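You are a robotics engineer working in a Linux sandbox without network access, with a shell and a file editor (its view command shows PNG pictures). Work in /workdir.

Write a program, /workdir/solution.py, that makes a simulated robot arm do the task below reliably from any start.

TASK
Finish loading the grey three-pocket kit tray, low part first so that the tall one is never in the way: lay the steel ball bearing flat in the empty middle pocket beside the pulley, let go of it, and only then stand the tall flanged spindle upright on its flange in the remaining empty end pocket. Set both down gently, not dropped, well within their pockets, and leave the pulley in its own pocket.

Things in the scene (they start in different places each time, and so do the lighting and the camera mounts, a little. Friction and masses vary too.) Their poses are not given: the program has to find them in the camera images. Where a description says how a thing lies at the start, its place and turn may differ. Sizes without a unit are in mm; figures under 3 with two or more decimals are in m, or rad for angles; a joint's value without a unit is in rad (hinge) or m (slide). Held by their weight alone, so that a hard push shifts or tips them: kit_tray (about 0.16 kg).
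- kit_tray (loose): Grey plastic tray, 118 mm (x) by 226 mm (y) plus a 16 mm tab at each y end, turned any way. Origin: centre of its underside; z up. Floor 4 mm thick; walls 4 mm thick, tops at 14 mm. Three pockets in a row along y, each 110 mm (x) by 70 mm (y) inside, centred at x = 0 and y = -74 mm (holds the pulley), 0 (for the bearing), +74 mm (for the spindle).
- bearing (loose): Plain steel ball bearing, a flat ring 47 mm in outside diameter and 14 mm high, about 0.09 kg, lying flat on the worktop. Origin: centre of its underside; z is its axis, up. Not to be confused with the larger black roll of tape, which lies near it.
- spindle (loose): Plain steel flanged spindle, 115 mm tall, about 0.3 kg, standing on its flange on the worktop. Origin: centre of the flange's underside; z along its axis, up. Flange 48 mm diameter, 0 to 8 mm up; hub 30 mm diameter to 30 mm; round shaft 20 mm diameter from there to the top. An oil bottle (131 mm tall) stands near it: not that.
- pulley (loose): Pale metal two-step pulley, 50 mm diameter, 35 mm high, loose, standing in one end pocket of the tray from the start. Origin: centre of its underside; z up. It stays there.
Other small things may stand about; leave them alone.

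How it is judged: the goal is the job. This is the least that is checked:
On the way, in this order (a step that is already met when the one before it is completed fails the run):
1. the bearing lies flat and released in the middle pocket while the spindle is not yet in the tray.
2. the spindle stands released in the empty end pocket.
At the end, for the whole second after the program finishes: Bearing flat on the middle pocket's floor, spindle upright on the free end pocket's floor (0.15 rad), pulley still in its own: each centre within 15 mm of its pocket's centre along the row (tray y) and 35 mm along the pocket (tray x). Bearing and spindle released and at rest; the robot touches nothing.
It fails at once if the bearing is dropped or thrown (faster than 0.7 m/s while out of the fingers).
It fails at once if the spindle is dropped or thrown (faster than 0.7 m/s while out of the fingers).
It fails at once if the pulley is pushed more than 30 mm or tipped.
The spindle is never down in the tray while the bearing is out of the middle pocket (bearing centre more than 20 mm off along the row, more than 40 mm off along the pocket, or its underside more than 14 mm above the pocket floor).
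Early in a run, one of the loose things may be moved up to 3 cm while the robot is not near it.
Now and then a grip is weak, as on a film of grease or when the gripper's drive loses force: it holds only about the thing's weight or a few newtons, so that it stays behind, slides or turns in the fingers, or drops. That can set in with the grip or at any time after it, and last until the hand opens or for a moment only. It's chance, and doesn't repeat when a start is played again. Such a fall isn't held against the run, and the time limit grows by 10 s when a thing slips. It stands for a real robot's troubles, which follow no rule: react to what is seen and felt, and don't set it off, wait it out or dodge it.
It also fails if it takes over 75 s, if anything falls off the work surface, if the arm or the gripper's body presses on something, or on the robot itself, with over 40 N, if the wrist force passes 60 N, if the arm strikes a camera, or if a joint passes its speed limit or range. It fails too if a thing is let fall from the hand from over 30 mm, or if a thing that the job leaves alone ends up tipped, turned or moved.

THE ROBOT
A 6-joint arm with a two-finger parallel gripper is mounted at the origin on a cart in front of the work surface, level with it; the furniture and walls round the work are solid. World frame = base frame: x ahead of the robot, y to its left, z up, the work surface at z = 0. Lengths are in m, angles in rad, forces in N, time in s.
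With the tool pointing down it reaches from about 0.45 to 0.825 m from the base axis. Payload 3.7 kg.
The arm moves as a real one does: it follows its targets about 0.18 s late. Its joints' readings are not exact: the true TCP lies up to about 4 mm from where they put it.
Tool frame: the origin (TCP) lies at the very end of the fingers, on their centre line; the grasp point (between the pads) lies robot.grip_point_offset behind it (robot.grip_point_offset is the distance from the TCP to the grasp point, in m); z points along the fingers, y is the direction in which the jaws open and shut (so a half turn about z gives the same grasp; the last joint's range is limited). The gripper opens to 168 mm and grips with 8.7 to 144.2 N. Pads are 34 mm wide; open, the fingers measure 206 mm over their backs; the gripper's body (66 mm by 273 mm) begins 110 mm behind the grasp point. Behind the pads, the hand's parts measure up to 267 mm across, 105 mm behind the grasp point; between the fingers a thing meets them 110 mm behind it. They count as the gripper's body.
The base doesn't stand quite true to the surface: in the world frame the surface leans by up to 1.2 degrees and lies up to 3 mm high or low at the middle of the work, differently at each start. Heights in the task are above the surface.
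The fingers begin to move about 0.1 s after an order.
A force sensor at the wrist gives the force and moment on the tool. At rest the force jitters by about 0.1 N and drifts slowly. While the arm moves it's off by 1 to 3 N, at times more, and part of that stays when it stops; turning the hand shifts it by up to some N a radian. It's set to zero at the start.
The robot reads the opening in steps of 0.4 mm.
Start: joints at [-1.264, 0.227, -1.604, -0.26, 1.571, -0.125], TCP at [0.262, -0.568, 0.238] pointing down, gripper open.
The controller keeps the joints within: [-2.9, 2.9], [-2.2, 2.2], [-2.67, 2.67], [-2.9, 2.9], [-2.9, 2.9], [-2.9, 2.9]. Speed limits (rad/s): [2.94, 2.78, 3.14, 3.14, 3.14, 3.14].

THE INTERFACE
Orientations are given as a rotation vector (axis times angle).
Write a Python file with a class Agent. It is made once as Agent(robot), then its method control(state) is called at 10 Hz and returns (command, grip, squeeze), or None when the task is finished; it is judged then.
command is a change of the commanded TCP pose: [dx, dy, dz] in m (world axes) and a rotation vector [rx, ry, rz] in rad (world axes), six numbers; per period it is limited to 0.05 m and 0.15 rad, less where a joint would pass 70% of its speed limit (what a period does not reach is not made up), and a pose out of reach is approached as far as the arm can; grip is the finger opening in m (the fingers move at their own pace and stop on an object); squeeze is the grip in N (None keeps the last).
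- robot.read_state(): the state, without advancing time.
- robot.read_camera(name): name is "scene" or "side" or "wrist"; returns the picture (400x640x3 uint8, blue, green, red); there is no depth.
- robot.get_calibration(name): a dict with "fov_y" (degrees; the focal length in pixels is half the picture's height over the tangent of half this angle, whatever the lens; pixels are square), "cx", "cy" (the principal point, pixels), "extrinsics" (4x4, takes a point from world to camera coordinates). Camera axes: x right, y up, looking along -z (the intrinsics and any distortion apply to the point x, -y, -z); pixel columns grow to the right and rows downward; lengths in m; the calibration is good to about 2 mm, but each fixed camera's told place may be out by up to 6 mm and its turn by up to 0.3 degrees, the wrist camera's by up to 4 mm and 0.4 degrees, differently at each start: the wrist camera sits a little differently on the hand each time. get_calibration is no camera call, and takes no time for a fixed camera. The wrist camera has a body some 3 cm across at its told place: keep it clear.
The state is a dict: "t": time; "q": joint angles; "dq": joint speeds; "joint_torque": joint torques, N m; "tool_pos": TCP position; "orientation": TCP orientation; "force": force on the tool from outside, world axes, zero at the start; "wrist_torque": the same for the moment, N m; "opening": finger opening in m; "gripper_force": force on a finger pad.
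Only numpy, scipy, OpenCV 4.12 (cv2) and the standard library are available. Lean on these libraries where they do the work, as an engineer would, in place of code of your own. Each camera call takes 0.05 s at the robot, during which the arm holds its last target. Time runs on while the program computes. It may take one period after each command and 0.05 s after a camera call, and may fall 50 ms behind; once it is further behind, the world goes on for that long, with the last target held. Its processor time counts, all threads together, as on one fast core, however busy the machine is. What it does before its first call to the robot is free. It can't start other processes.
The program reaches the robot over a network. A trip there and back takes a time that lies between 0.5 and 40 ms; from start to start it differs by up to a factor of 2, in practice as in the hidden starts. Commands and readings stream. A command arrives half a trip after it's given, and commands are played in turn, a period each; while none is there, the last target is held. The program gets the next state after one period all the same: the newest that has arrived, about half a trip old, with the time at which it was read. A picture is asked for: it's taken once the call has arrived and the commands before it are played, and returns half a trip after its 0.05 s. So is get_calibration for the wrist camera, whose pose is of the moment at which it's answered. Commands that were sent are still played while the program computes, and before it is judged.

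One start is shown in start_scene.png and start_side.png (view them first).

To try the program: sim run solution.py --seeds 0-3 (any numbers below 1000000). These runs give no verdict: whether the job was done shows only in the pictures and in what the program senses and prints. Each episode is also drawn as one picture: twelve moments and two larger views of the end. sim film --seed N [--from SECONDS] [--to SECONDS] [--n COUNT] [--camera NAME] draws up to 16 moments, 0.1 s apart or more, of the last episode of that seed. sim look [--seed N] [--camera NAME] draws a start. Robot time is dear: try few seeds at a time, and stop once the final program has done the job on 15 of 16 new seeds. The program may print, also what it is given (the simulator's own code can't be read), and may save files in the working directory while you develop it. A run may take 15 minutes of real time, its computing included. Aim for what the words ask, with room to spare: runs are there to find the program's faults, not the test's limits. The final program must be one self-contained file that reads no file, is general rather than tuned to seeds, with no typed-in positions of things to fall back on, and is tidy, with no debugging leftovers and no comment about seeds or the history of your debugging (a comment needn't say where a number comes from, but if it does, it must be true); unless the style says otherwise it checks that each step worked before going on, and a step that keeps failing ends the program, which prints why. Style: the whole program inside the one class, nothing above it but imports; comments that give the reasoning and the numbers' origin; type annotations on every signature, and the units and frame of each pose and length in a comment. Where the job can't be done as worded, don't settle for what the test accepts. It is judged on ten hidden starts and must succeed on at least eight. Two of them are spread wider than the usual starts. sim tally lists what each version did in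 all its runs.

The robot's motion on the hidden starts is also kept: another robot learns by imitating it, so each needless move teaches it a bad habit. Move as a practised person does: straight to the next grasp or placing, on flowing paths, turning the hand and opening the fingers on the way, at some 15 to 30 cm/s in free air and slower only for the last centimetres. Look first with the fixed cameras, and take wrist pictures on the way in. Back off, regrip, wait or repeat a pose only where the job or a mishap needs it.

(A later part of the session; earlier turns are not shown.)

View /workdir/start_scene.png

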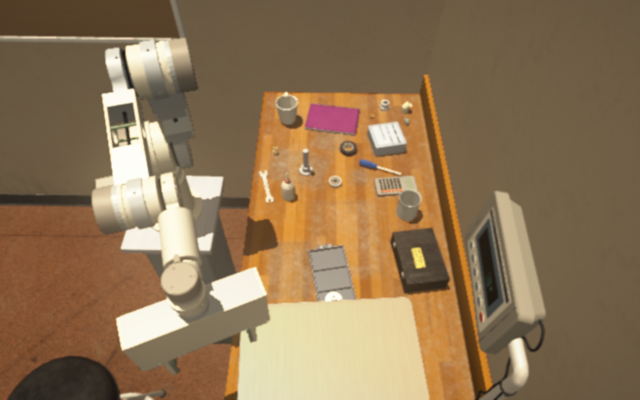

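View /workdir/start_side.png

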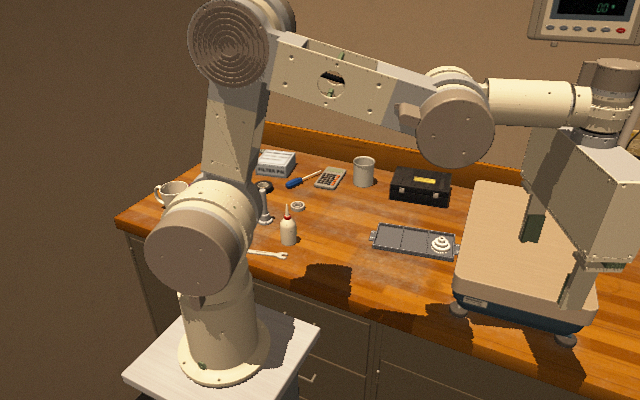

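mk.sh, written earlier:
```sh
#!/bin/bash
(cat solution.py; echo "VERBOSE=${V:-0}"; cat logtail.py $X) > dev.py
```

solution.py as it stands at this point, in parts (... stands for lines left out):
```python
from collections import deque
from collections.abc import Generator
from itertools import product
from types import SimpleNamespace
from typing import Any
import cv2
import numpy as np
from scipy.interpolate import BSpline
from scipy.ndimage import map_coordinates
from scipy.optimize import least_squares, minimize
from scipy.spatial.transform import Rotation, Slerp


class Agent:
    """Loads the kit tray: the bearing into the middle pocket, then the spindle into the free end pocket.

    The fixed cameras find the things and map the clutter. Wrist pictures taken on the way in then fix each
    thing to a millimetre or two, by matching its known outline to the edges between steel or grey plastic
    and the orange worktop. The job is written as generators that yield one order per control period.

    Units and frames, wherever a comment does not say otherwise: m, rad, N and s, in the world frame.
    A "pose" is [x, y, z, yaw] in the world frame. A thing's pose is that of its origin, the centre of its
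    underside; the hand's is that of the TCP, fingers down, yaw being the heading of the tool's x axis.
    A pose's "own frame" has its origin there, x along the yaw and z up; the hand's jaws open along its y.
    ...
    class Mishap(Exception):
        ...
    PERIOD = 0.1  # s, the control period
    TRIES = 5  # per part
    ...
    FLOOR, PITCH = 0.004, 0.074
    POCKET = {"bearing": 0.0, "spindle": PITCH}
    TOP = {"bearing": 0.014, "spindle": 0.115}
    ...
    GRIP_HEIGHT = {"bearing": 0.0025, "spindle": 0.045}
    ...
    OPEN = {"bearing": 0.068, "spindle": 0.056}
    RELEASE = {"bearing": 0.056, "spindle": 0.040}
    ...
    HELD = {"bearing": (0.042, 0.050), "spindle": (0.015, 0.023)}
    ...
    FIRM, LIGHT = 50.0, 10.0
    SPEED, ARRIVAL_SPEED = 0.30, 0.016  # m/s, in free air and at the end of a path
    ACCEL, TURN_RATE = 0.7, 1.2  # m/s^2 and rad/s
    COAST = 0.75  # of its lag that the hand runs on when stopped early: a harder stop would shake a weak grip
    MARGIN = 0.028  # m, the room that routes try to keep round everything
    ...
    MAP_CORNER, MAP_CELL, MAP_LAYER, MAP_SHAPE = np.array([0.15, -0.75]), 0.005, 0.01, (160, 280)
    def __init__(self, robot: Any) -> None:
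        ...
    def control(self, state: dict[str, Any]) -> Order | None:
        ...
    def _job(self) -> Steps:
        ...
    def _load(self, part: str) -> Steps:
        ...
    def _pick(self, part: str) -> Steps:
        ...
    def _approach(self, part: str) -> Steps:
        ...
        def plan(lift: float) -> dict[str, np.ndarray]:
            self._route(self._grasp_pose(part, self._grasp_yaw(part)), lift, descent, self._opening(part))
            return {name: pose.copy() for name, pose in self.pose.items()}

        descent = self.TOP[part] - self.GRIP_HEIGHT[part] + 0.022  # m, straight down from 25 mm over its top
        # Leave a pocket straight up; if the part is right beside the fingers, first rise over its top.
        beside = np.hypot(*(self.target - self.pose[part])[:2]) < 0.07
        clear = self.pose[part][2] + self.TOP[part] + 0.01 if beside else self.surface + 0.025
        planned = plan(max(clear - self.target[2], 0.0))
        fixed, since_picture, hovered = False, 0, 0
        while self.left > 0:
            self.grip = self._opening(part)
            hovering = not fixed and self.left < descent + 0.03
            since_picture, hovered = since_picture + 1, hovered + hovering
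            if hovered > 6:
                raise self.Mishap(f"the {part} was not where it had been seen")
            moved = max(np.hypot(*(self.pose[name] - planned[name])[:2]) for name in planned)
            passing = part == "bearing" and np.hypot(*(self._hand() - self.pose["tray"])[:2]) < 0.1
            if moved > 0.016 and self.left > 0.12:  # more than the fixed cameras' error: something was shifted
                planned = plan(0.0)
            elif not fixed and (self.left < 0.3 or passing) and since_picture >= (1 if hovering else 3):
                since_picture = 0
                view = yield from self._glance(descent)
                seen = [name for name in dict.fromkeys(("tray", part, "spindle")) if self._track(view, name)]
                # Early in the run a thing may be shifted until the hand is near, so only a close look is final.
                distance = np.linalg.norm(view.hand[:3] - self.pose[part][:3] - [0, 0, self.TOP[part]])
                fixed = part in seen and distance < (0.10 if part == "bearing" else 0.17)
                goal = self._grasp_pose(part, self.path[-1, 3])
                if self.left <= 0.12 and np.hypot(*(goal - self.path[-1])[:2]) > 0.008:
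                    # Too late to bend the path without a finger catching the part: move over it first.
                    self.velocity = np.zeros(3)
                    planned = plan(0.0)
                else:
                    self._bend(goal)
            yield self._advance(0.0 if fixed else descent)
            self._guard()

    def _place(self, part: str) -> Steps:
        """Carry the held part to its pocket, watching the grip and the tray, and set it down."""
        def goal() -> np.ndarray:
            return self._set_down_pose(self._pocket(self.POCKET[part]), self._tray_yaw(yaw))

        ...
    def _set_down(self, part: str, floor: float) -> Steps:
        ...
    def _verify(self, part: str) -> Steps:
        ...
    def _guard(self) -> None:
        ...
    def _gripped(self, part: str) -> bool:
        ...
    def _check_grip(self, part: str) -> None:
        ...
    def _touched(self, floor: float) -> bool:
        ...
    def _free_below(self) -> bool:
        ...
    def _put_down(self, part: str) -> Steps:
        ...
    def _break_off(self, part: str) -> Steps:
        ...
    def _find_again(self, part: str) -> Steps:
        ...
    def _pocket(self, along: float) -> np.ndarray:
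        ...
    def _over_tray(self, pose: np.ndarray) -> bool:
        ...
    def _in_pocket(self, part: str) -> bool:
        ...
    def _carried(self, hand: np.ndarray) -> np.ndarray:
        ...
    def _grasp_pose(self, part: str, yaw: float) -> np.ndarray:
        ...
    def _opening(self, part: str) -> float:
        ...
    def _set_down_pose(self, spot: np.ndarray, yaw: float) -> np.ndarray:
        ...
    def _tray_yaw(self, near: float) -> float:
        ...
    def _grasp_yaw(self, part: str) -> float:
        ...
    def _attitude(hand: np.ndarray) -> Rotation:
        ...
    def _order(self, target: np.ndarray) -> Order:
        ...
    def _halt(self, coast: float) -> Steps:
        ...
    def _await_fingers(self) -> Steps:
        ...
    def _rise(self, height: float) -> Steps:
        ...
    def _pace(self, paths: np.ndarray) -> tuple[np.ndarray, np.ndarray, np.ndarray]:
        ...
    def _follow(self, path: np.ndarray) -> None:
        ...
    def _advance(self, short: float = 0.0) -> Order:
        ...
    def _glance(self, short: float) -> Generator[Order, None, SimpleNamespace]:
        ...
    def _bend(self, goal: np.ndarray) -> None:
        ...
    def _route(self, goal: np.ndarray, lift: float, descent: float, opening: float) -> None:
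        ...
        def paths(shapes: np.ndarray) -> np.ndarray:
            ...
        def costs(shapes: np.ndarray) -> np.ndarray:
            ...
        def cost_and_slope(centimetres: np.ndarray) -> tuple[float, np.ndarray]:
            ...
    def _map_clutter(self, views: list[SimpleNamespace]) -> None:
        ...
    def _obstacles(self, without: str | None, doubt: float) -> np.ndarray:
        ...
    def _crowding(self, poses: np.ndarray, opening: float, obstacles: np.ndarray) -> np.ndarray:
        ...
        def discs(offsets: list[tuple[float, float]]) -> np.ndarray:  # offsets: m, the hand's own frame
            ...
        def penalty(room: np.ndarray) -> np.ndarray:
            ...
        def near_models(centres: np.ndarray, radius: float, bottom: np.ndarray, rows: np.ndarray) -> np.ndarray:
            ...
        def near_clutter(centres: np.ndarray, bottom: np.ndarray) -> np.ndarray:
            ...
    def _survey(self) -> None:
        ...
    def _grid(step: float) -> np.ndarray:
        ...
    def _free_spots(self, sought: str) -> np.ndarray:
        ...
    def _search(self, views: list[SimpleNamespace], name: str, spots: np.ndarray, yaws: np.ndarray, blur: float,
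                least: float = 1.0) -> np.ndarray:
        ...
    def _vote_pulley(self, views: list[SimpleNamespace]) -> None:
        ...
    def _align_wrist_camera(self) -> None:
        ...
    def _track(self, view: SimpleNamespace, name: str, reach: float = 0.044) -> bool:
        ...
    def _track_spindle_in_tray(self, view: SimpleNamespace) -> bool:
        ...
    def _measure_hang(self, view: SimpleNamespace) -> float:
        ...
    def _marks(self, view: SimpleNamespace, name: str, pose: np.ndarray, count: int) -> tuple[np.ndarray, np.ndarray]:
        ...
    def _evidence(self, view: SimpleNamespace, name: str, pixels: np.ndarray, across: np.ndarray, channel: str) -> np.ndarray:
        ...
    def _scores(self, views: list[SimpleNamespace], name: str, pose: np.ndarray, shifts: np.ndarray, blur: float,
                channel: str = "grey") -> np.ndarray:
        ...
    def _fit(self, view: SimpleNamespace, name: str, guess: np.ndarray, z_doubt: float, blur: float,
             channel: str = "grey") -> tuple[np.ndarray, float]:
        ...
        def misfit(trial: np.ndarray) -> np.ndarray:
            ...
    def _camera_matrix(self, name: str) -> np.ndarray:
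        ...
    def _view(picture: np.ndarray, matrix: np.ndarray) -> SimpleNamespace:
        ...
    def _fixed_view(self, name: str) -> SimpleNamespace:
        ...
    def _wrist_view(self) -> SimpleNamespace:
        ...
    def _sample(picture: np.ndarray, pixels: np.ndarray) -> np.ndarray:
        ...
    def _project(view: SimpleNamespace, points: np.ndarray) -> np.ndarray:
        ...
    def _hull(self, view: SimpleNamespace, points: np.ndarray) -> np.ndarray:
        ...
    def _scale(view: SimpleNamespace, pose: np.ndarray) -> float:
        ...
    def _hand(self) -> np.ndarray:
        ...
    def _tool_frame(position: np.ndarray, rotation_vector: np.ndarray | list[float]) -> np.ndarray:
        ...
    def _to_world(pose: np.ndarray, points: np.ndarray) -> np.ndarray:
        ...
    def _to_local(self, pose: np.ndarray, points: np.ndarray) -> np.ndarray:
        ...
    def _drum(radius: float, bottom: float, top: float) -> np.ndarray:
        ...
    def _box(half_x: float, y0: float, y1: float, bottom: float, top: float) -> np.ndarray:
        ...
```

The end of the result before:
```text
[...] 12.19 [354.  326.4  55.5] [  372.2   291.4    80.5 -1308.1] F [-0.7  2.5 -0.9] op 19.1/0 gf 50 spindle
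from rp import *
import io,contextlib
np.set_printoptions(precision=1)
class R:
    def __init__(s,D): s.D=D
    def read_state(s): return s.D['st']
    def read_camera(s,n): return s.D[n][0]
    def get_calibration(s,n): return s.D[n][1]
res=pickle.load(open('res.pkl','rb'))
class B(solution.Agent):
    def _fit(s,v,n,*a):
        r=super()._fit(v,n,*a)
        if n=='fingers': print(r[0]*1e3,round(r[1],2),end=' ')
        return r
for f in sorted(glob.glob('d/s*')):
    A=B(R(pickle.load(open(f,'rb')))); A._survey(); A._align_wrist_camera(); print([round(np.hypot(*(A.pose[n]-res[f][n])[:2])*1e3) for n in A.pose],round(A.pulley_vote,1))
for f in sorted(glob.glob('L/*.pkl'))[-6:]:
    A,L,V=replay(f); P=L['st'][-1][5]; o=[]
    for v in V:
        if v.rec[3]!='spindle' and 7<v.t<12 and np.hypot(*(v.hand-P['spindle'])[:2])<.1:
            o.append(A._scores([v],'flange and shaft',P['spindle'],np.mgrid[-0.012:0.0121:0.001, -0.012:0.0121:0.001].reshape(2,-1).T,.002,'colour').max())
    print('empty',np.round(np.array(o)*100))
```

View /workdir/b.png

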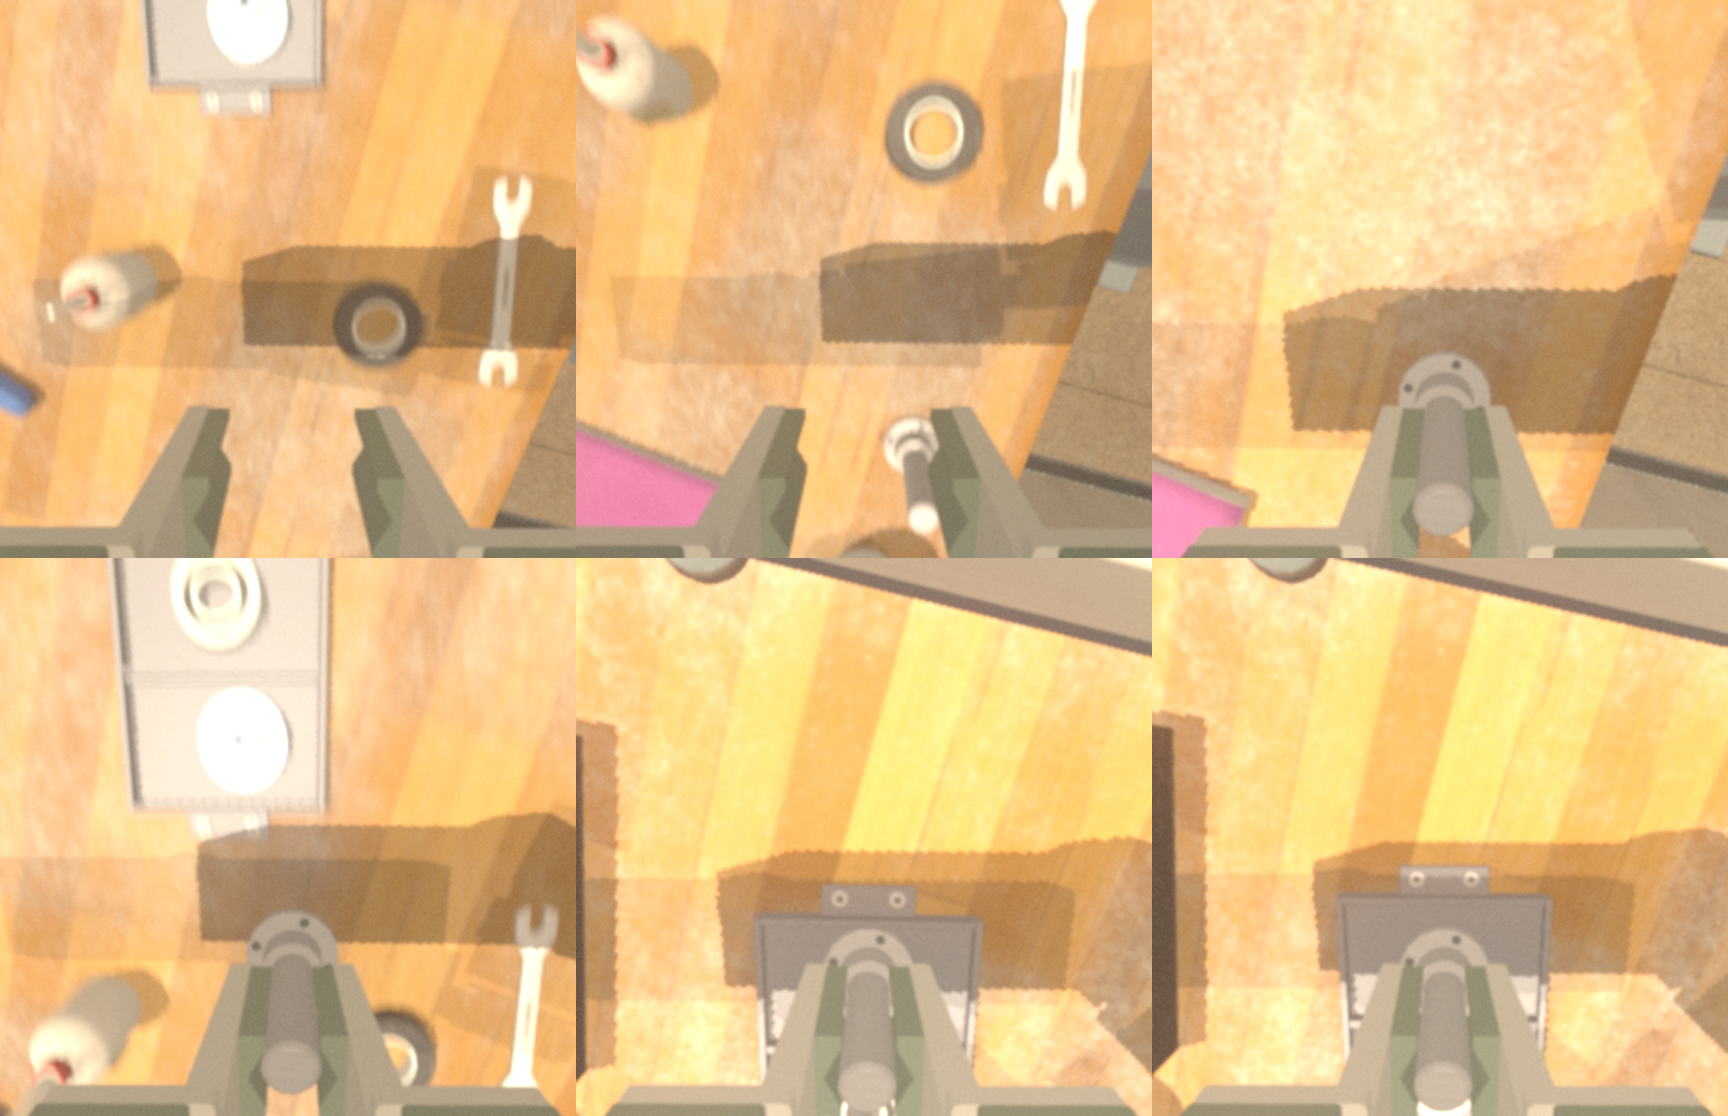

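```bash
cd /workdir; python3 - <<'E'
s=open('solution.py').read()
s=s.replace("""                else:
                    self._bend(goal)
            yield self._advance(0.0 if fixed else descent)
""","""                else:
                    self._bend(goal)
            elif fixed and part == "spindle" and since_picture >= 2 and 0.02 < self.left < descent:
                # The timing of a picture taken in passing can put it 6 mm out; going straight down it hardly matters.
                since_picture = 0
                self._track((yield from self._glance(0.0)), part, 0.014)
                self._bend(self._grasp_pose(part, self.path[-1, 3]))
            yield self._advance(0.0 if fixed else descent)
""")
open('solution.py','w').write(s)
E
V=1 ./mk.sh; sim run dev.py --seeds 100 | grep -v drawn; sim run dev.py --seeds 103 | grep -v drawn
```

```text
seed 100: ran (17.93 s, 0.61 s of it while the program computed)
  peaks (forces smoothed over 0.04 s; joint_speed as a share of its limit): {'wrist_N': 18.72, 'joint_speed': 0.31}
  printed:
    LOG 1799226958961
    3.2 tray [ 585.4 -144.7   -0.6 3413.1] left 240
    3.7 bearing [577.  190.1  -8.5 -31.6] left 113
    4.0 bearing [575.5 186.3  -6.9 -54.1] left 39
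    4.6 bearing [576.1 185.   -3.4 -52.4] left 0
    6.3 tray [ 585.8 -151.1   -2.2 3412.7] left 148
    6.6 tray [ 586.6 -153.6   -3.4 3412.9] left 68
    7.0 tray [ 585.2 -148.3   -4.6 3413.5] left 18
     touch 7.7 dz 1.7 fz 5.1
    8.0 tray [ 585.2 -147.9   -3.3 3413.7] left 0
    8.0 bearing [ 586.7 -149.5    1.3    8.3] left 0
     off bearing [-1.1  2.   0.6] hang [-0.1 -0.3 -3.2] vote 12.0
    10.2 spindle [354.5 328.5  -3.5 -68.5] left 136
    10.7 spindle [356.2 323.   -3.5 -68.2] left 52
    13.4 tray [ 587.4 -155.2   -3.1 3413.3] left 233
    13.8 tray [ 586.3 -152.3   -3.3 3411.8] left 126
    14.1 tray [ 585.7 -149.7   -3.4 3410.8] left 44
    16.4 tray [ 584.3 -147.4   -3.2 3414.8] left 0
     in-tray score 0.67
    16.4 spindle [ 607.4 -222.7    0.8    0. ] left 0
     off spindle [-1.9  4.8  0. ] hang [ -0.3  -0.  -46.6] vote 12.0
    Done: both parts were seen in their pockets.
    END t=16.4
1 run
seed 103: ran (17.23 s, 0.59 s of it while the program computed)
  peaks (forces smoothed over 0.04 s; joint_speed as a share of its limit): {'wrist_N': 18.0, 'joint_speed': 0.36}
  printed:
    LOG 1799227025437
    3.2 tray [ 565.7 -170.    -6.  2266.6] left 239
    3.2 bearing [587.3 215.9  -2.8  35.1] left 239
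    3.2 spindle [518.5 240.1  -2.8 -60. ] left 239
    3.6 tray [ 565.1 -174.8   -5.6 2264.6] left 114
    3.6 bearing [588.1 212.6  -1.5  35. ] left 114
    4.0 bearing [589.  214.4  -4.1  40.8] left 40
    4.6 bearing [589.5 214.2  -3.9  49.7] left 0
    6.7 tray [ 565.5 -170.3   -5.  2263.5] left 71
    7.0 tray [ 565.5 -171.4   -5.  2263.5] left 17
     touch 7.8 dz 1.1 fz 10.7
    8.1 tray [ 565.5 -171.4   -4.2 2263.3] left 0
    8.1 bearing [ 566.9 -172.9    0.3    4.7] left 0
     off bearing [-2.  -0.1  0.5] hang [ 1.1  0.  -2.9] vote 8.0
    9.7 tray [ 565.3 -171.5   -4.3 2264.8] left 249
    9.7 spindle [519.  239.7  -4.  -59.7] left 249
    10.1 spindle [520.  236.3  -3.9 -66.6] left 129
    10.6 spindle [520.4 237.8  -4.  -80.7] left 45
    12.9 tray [ 566.5 -170.5   -4.2 2264.4] left 215
    13.3 tray [ 565.9 -170.1   -4.8 2263.7] left 109
    13.7 tray [ 565.4 -170.    -4.7 2263.8] left 39
     touch 14.5 dz -0.3 fz 12.2
    15.7 tray [ 565.3 -170.5   -5.2 2263.4] left 0
     in-tray score 0.84
    15.7 spindle [ 510.9 -219.3   -1.2    0. ] left 0
     off spindle [-2.8 -1.   0. ] hang [  0.1   0.  -46.3] vote 8.0
    Done: both parts were seen in their pockets.
    END t=15.7
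1 run
```

```bash
cd /workdir; python3 - <<'E'
s=open('solution.py').read()
s=s.replace("thing to a millimetre or two, by","thing to a few millimetres, by")
s=s.replace("# The timing of a picture taken in passing can put it 6 mm out; going straight down it hardly matters.","# A picture's timing can put it some 6 mm out when passing at speed, but hardly when going down.")
open('solution.py','w').write(s)
import ast
t=ast.parse(s)
print([type(n).__name__ for n in t.body])
for f in ast.walk(t):
    if isinstance(f,ast.FunctionDef):
        if f.returns is None or any(a.annotation is None for a in f.args.args if a.arg!='self'): print('unannotated',f.name)
        if s.count(f.name)<2: print('unused',f.name)
    if isinstance(f,ast.Lambda): print('lambda',f.lineno)
E
grep -niE "seed|debug|open\(|todo" solution.py; md5sum solution.py; sim run solution.py --seeds 104-111
```

```text
['ImportFrom', 'ImportFrom', 'ImportFrom', 'ImportFrom', 'ImportFrom', 'Import', 'Import', 'ImportFrom', 'ImportFrom', 'ImportFrom', 'ImportFrom', 'ClassDef']
unused __init__
c40caf4a173e7f6d18188ee2b8a8600c  solution.py
seed 104: ran (15.51 s, 0.72 s of it while the program computed)
  peaks (forces smoothed over 0.04 s; joint_speed as a share of its limit): {'wrist_N': 14.26, 'joint_speed': 0.25}
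  printed:
    Done: both parts were seen in their pockets.
seed 105: ran (18.47 s, 0.68 s of it while the program computed)
  peaks (forces smoothed over 0.04 s; joint_speed as a share of its limit): {'wrist_N': 18.83, 'joint_speed': 0.32}
  printed:
    At 5.5 s the grip on the bearing was weak, so it was put down for a new one.
    Done: both parts were seen in their pockets.
seed 106: ran (14.11 s, 0.81 s of it while the program computed)
  peaks (forces smoothed over 0.04 s; joint_speed as a share of its limit): {'wrist_N': 16.97, 'joint_speed': 0.28}
  printed:
    Done: both parts were seen in their pockets.
seed 107: ran (15.99 s, 0.57 s of it while the program computed)
  peaks (forces smoothed over 0.04 s; joint_speed as a share of its limit): {'wrist_N': 13.29, 'joint_speed': 0.25}
  printed:
    Done: both parts were seen in their pockets.
seed 108: ran (15.45 s, 0.59 s of it while the program computed)
  peaks (forces smoothed over 0.04 s; joint_speed as a share of its limit): {'wrist_N': 20.8, 'joint_speed': 0.34}
  printed:
    Done: both parts were seen in their pockets.
seed 109: ran (17.82 s, 0.57 s of it while the program computed)
  peaks (forces smoothed over 0.04 s; joint_speed as a share of its limit): {'wrist_N': 18.16, 'joint_speed': 0.35}
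  printed:
    Done: both parts were seen in their pockets.
seed 110: ran (16.77 s, 0.46 s of it while the program computed)
  peaks (forces smoothed over 0.04 s; joint_speed as a share of its limit): {'wrist_N': 19.76, 'joint_speed': 0.34}
  printed:
    Done: both parts were seen in their pockets.
seed 111: ran (18.08 s, 0.57 s of it while the program computed)
  peaks (forces smoothed over 0.04 s; joint_speed as a share of its limit): {'wrist_N': 17.71, 'joint_speed': 0.27}
  printed:
    Done: both parts were seen in their pockets.
seed 104 drawn, picture: /workdir/pics/film_81_104.png
seed 105 drawn, picture: /workdir/pics/film_81_105.png
seed 106 drawn, picture: /workdir/pics/film_81_106.png
seed 107 drawn, picture: /workdir/pics/film_81_107.png
seed 108 drawn, picture: /workdir/pics/film_81_108.png
seed 109 drawn, picture: /workdir/pics/film_81_109.png
seed 110 drawn, picture: /workdir/pics/film_81_110.png
seed 111 drawn, picture: /workdir/pics/film_81_111.png
8 run
```

View /workdir/pics/film_81_105.png

```bash
cd /workdir; sim film --seed 104 --n 2 --camera scene; python3 -c "
import cv2,glob,os
f=max(glob.glob('pics/part_*'),key=os.path.getmtime);print(f,cv2.imread(f).shape, cv2.imread('pics/film_81_105.png').shape)"
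```

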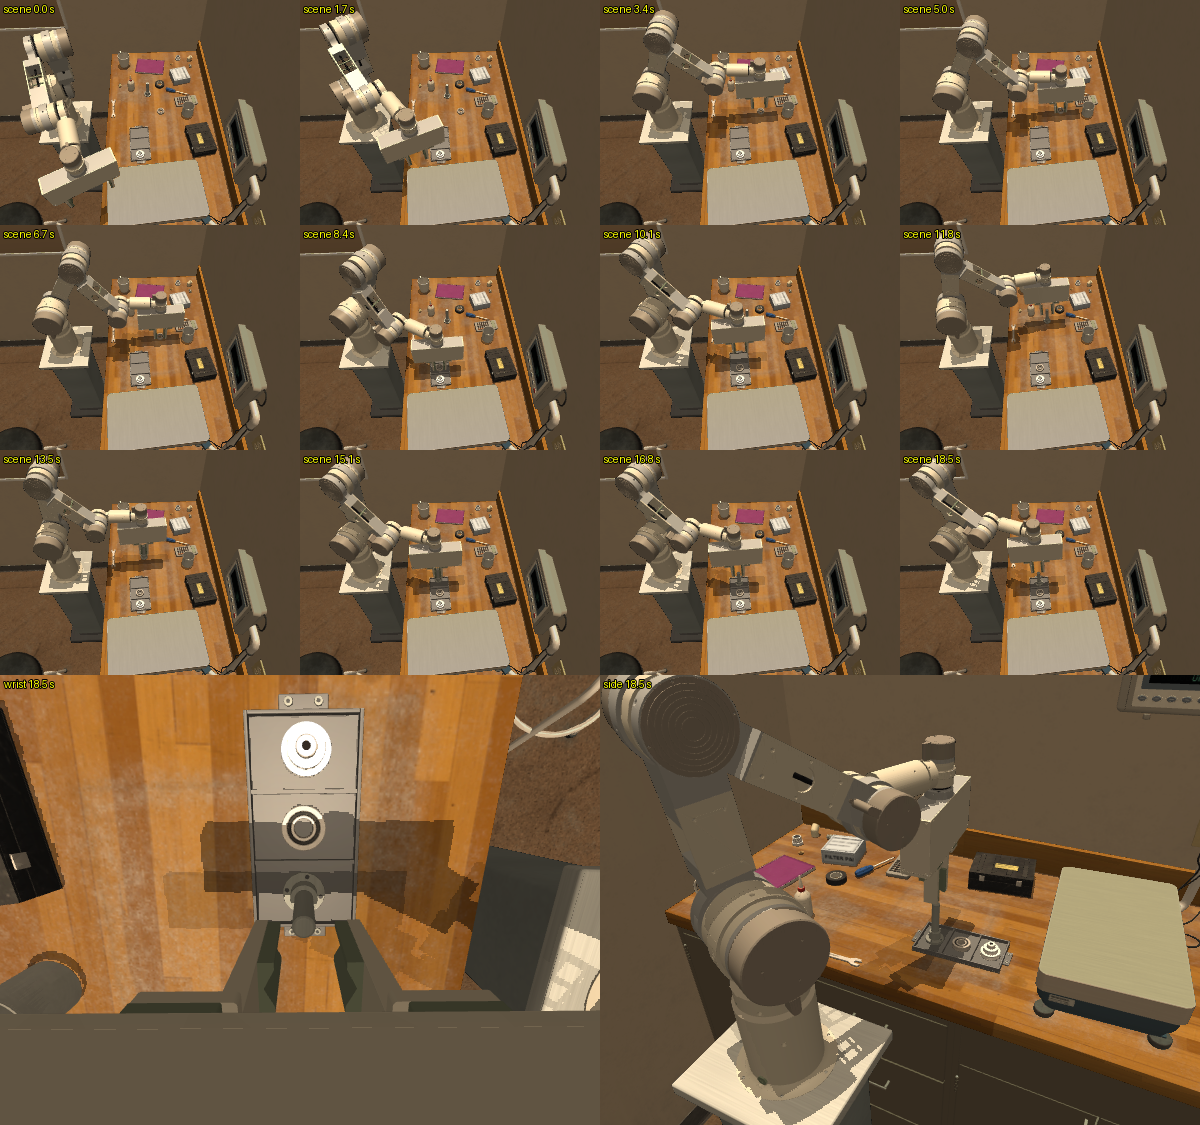

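```text
picture: /workdir/pics/part_2_104.png
pics/part_2_104.png (450, 1200, 3) (1125, 1200, 3)
```

```bash
cd /workdir; sim run solution.py --seeds 112-119 | grep -v drawn
for s in $(seq 104 119); do sim film --seed $s --n 2 --camera scene >/dev/null; done
python3 - <<'E'
import cv2,glob,os,numpy as np
W=[];D=[]
for s in range(104,120):
    f=max(glob.glob(f'pics/film_*_{s}.png'),key=os.path.getmtime); im=cv2.imread(f)
    w=cv2.resize(im[675:1005,170:440],None,fx=1.0,fy=1.0); W.append(cv2.putText(w.copy(),str(s),(5,25),0,.8,(255,255,255),2))
    p=cv2.imread(max(glob.glob(f'pics/part_*_{s}.png'),key=os.path.getmtime)); a,b=p[:,:600],p[:,600:]
    d=np.clip(cv2.absdiff(a,b).max(2).astype(int)*4,0,255).astype(np.uint8)
    o=cv2.cvtColor(cv2.cvtColor(b,cv2.COLOR_BGR2GRAY),cv2.COLOR_GRAY2BGR)//2; o[...,2]=np.maximum(o[...,2],d)
    D.append(cv2.putText(cv2.resize(o[70:350,190:470],None,fx=1.5,fy=1.5),str(s),(5,25),0,.8,(255,255,255),2))
cv2.imwrite('b.png',np.vstack([np.hstack(W[i:i+4]) for i in range(0,16,4)]))
cv2.imwrite('a.png',np.vstack([np.hstack(D[i:i+4]) for i in range(0,16,4)]))
E
```

```text
seed 112: ran (18.5 s, 0.7 s of it while the program computed)
  peaks (forces smoothed over 0.04 s; joint_speed as a share of its limit): {'wrist_N': 17.77, 'joint_speed': 0.28}
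  printed:
    Done: both parts were seen in their pockets.
seed 113: ran (16.53 s, 0.61 s of it while the program computed)
  peaks (forces smoothed over 0.04 s; joint_speed as a share of its limit): {'wrist_N': 20.71, 'joint_speed': 0.46}
  printed:
    Done: both parts were seen in their pockets.
seed 114: ran (15.89 s, 0.56 s of it while the program computed)
  peaks (forces smoothed over 0.04 s; joint_speed as a share of its limit): {'wrist_N': 16.9, 'joint_speed': 0.27}
  printed:
    Done: both parts were seen in their pockets.
seed 115: ran (18.83 s, 0.57 s of it while the program computed)
  peaks (forces smoothed over 0.04 s; joint_speed as a share of its limit): {'wrist_N': 17.74, 'joint_speed': 0.25}
  printed:
    At 5.6 s the grip on the bearing was weak, so it was put down for a new one.
    Done: both parts were seen in their pockets.
seed 116: ran (16.39 s, 0.55 s of it while the program computed)
  peaks (forces smoothed over 0.04 s; joint_speed as a share of its limit): {'wrist_N': 20.72, 'joint_speed': 0.47}
  printed:
    Done: both parts were seen in their pockets.
seed 117: ran (21.22 s, 0.68 s of it while the program computed)
  peaks (forces smoothed over 0.04 s; joint_speed as a share of its limit): {'wrist_N': 20.53, 'joint_speed': 0.35}
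  printed:
    At 12.6 s the grip on the spindle was weak, so it was put down for a new one.
    Done: both parts were seen in their pockets.
seed 118: ran (23.67 s, 0.78 s of it while the program computed)
  peaks (forces smoothed over 0.04 s; joint_speed as a share of its limit): {'wrist_N': 22.18, 'joint_speed': 0.26}
  printed:
    At 7.3 s the grip on the bearing was weak, so it was put down for a new one.
    At 12.1 s the grip on the bearing was weak, so it was put down for a new one.
    Done: both parts were seen in their pockets.
seed 119: ran (18.59 s, 0.67 s of it while the program computed)
  peaks (forces smoothed over 0.04 s; joint_speed as a share of its limit): {'wrist_N': 10.84, 'joint_speed': 0.3}
  printed:
    Done: both parts were seen in their pockets.
8 run
```

View /workdir/b.png

View /workdir/a.png

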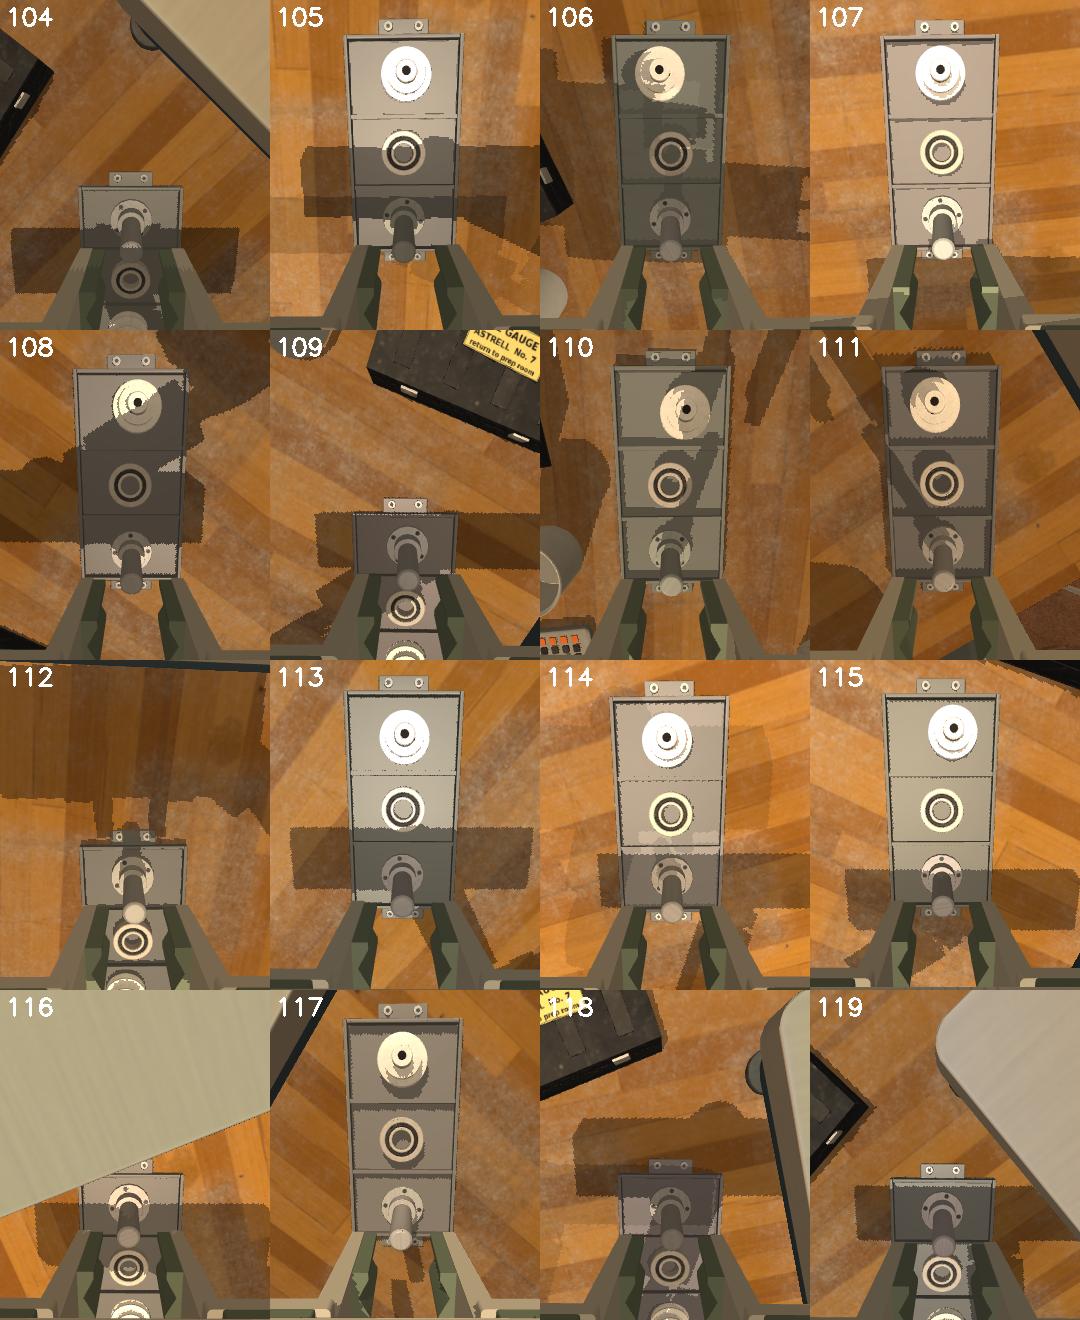

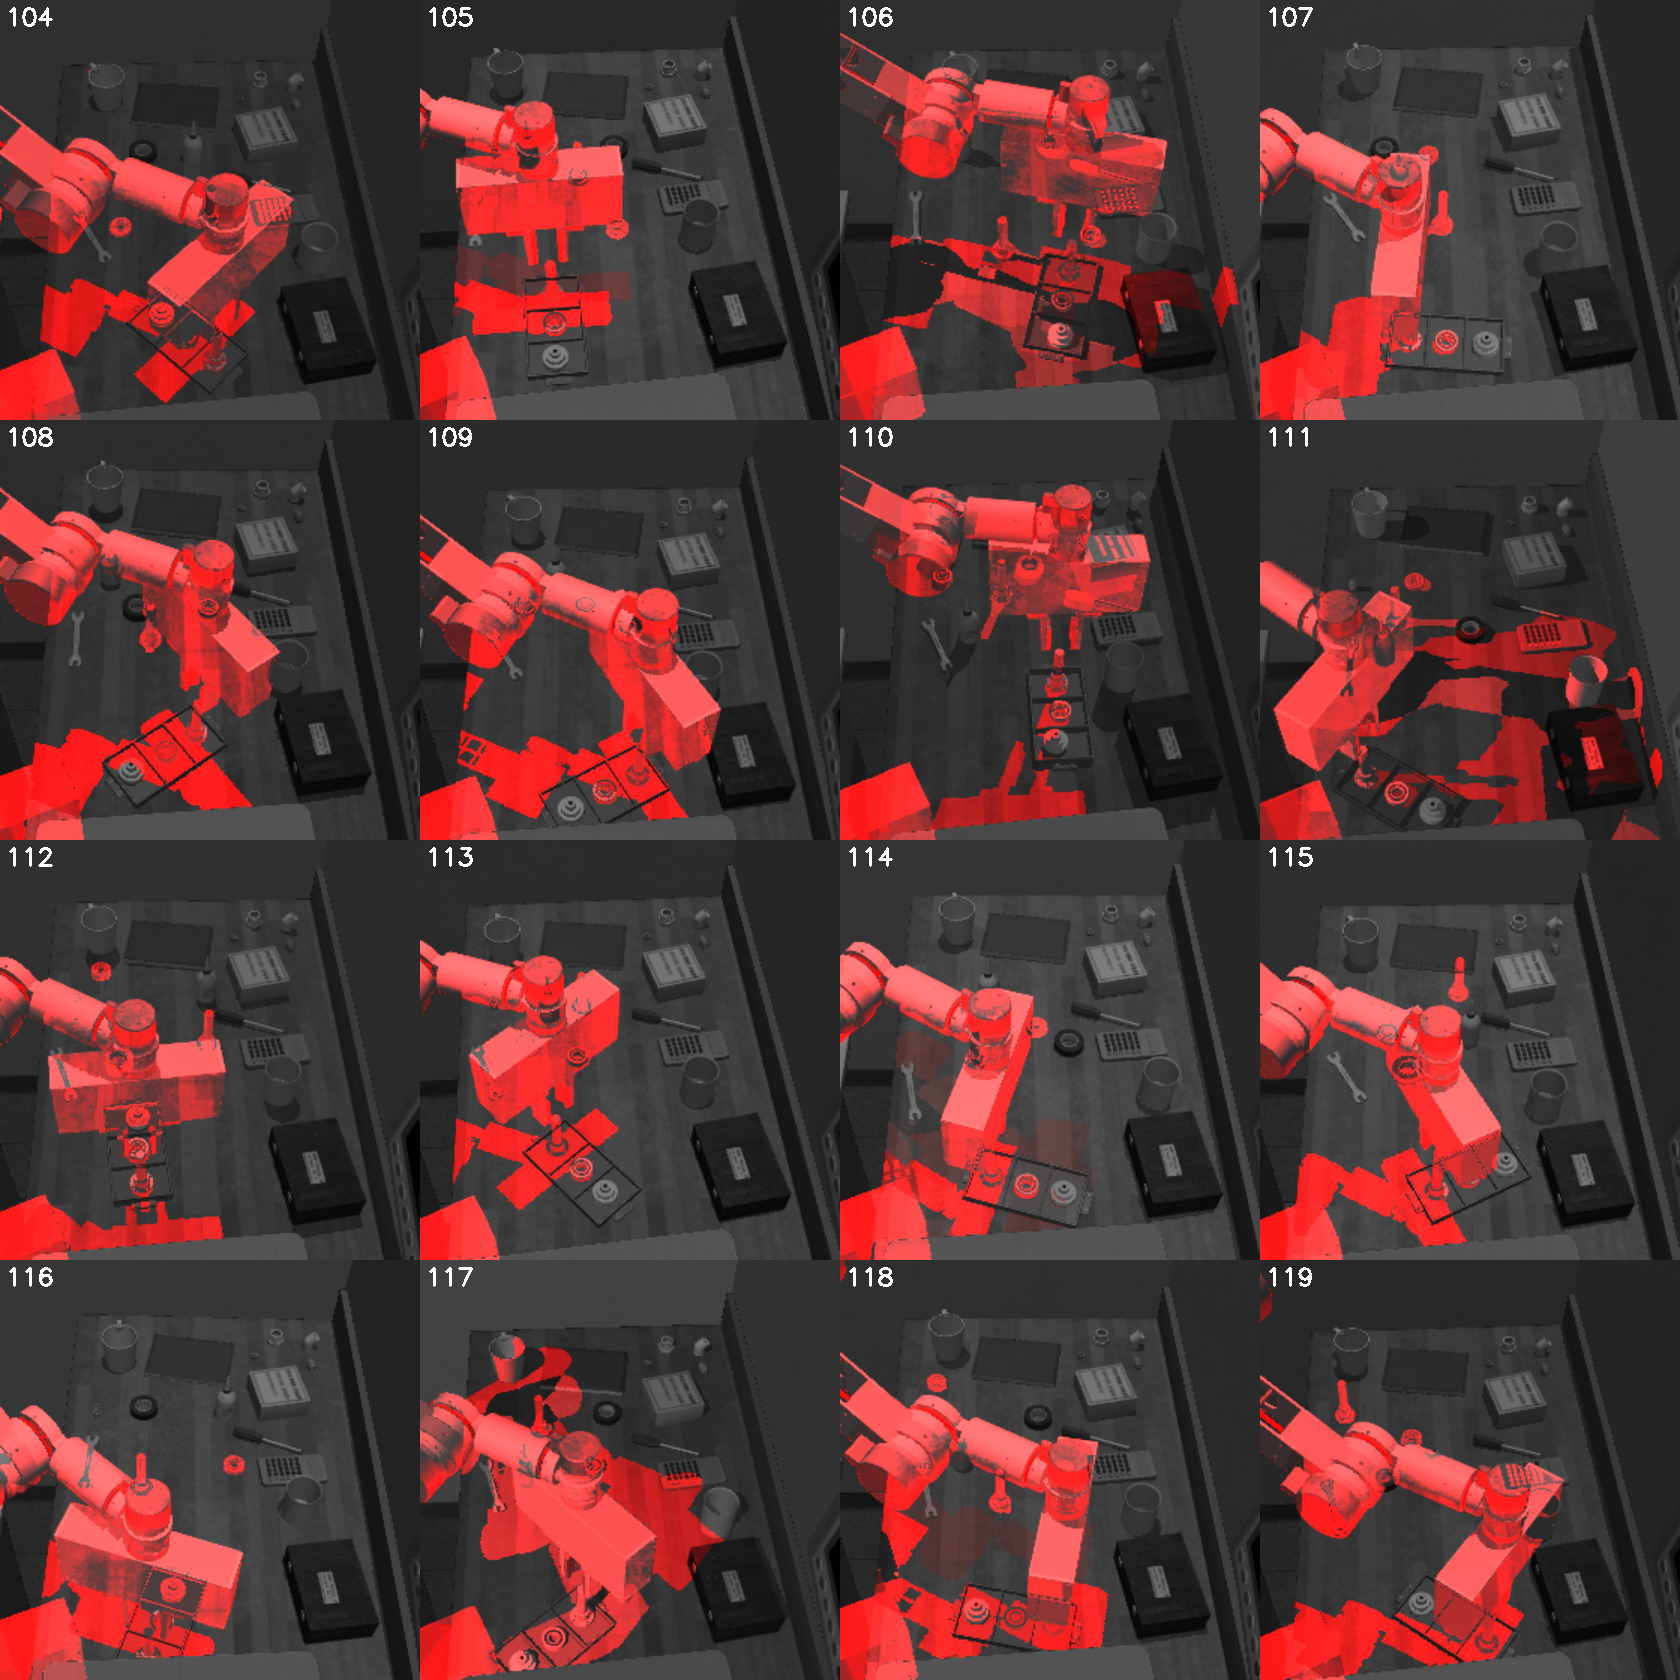

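```bash
cd /workdir; sim film --seed 117 --from 10.6 --to 15.1 --n 16 --camera side; sim film --seed 118 --from 5 --to 14 --n 16 --camera wrist; cp $(ls -t pics/part_*_117.png | head -1) a.png; cp $(ls -t pics/part_*_118.png | head -1) b.png; sim tally | tail -25; md5sum solution.py
```

View /workdir/a.png

View /workdir/b.png

```text
picture: /workdir/pics/part_19_117.png
picture: /workdir/pics/part_20_118.png
versions 1-8: 40 runs
version 9, dev.py: 8 runs, on seeds 2-9; peak wrist force 71 N, highest fall 0 mm, largest shift of a thing to be left alone 0 mm
version 10, dev.py: 2 runs, on seeds 3,6; peak wrist force 20 N, highest fall 0 mm, largest shift of a thing to be left alone 0 mm
version 11, dev.py: 4 runs, on seeds 6-9; peak wrist force 22 N, highest fall 0 mm, largest shift of a thing to be left alone 0 mm
version 12, dev.py: 8 runs, on seeds 14,16,20-21,28,30-31,33; peak wrist force 21 N, highest fall 0 mm, largest shift of a thing to be left alone 4 mm
version 13, devA.py: 1 runs, on seeds 7; peak wrist force 19 N, highest fall 0 mm, largest shift of a thing to be left alone 0 mm
version 14, devB.py: 1 runs, on seeds 8; peak wrist force 20 N, highest fall 8 mm, largest shift of a thing to be left alone 2 mm
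version 15, devC.py: 1 runs, on seeds 9; peak wrist force 43 N, highest fall 1 mm, largest shift of a thing to be left alone 12 mm
version 16, dev.py: 1 runs, on seeds 9; peak wrist force 55 N, highest fall 0 mm, largest shift of a thing to be left alone 8 mm
version 17, dev.py: 4 runs, on seeds 100-103; peak wrist force 18 N, highest fall 0 mm, largest shift of a thing to be left alone 0 mm
version 18, dev.py: 1 runs, on seeds 100; peak wrist force 17 N, highest fall 0 mm, largest shift of a thing to be left alone 0 mm
version 19, dev.py: 2 runs, on seeds 100,103; peak wrist force 19 N, highest fall 0 mm, largest shift of a thing to be left alone 0 mm
version 20, solution.py as it stands: 16 runs, on seeds 104-119; peak wrist force 22 N, highest fall 0 mm, largest shift of a thing to be left alone 0 mm
c40caf4a173e7f6d18188ee2b8a8600c  solution.py
```

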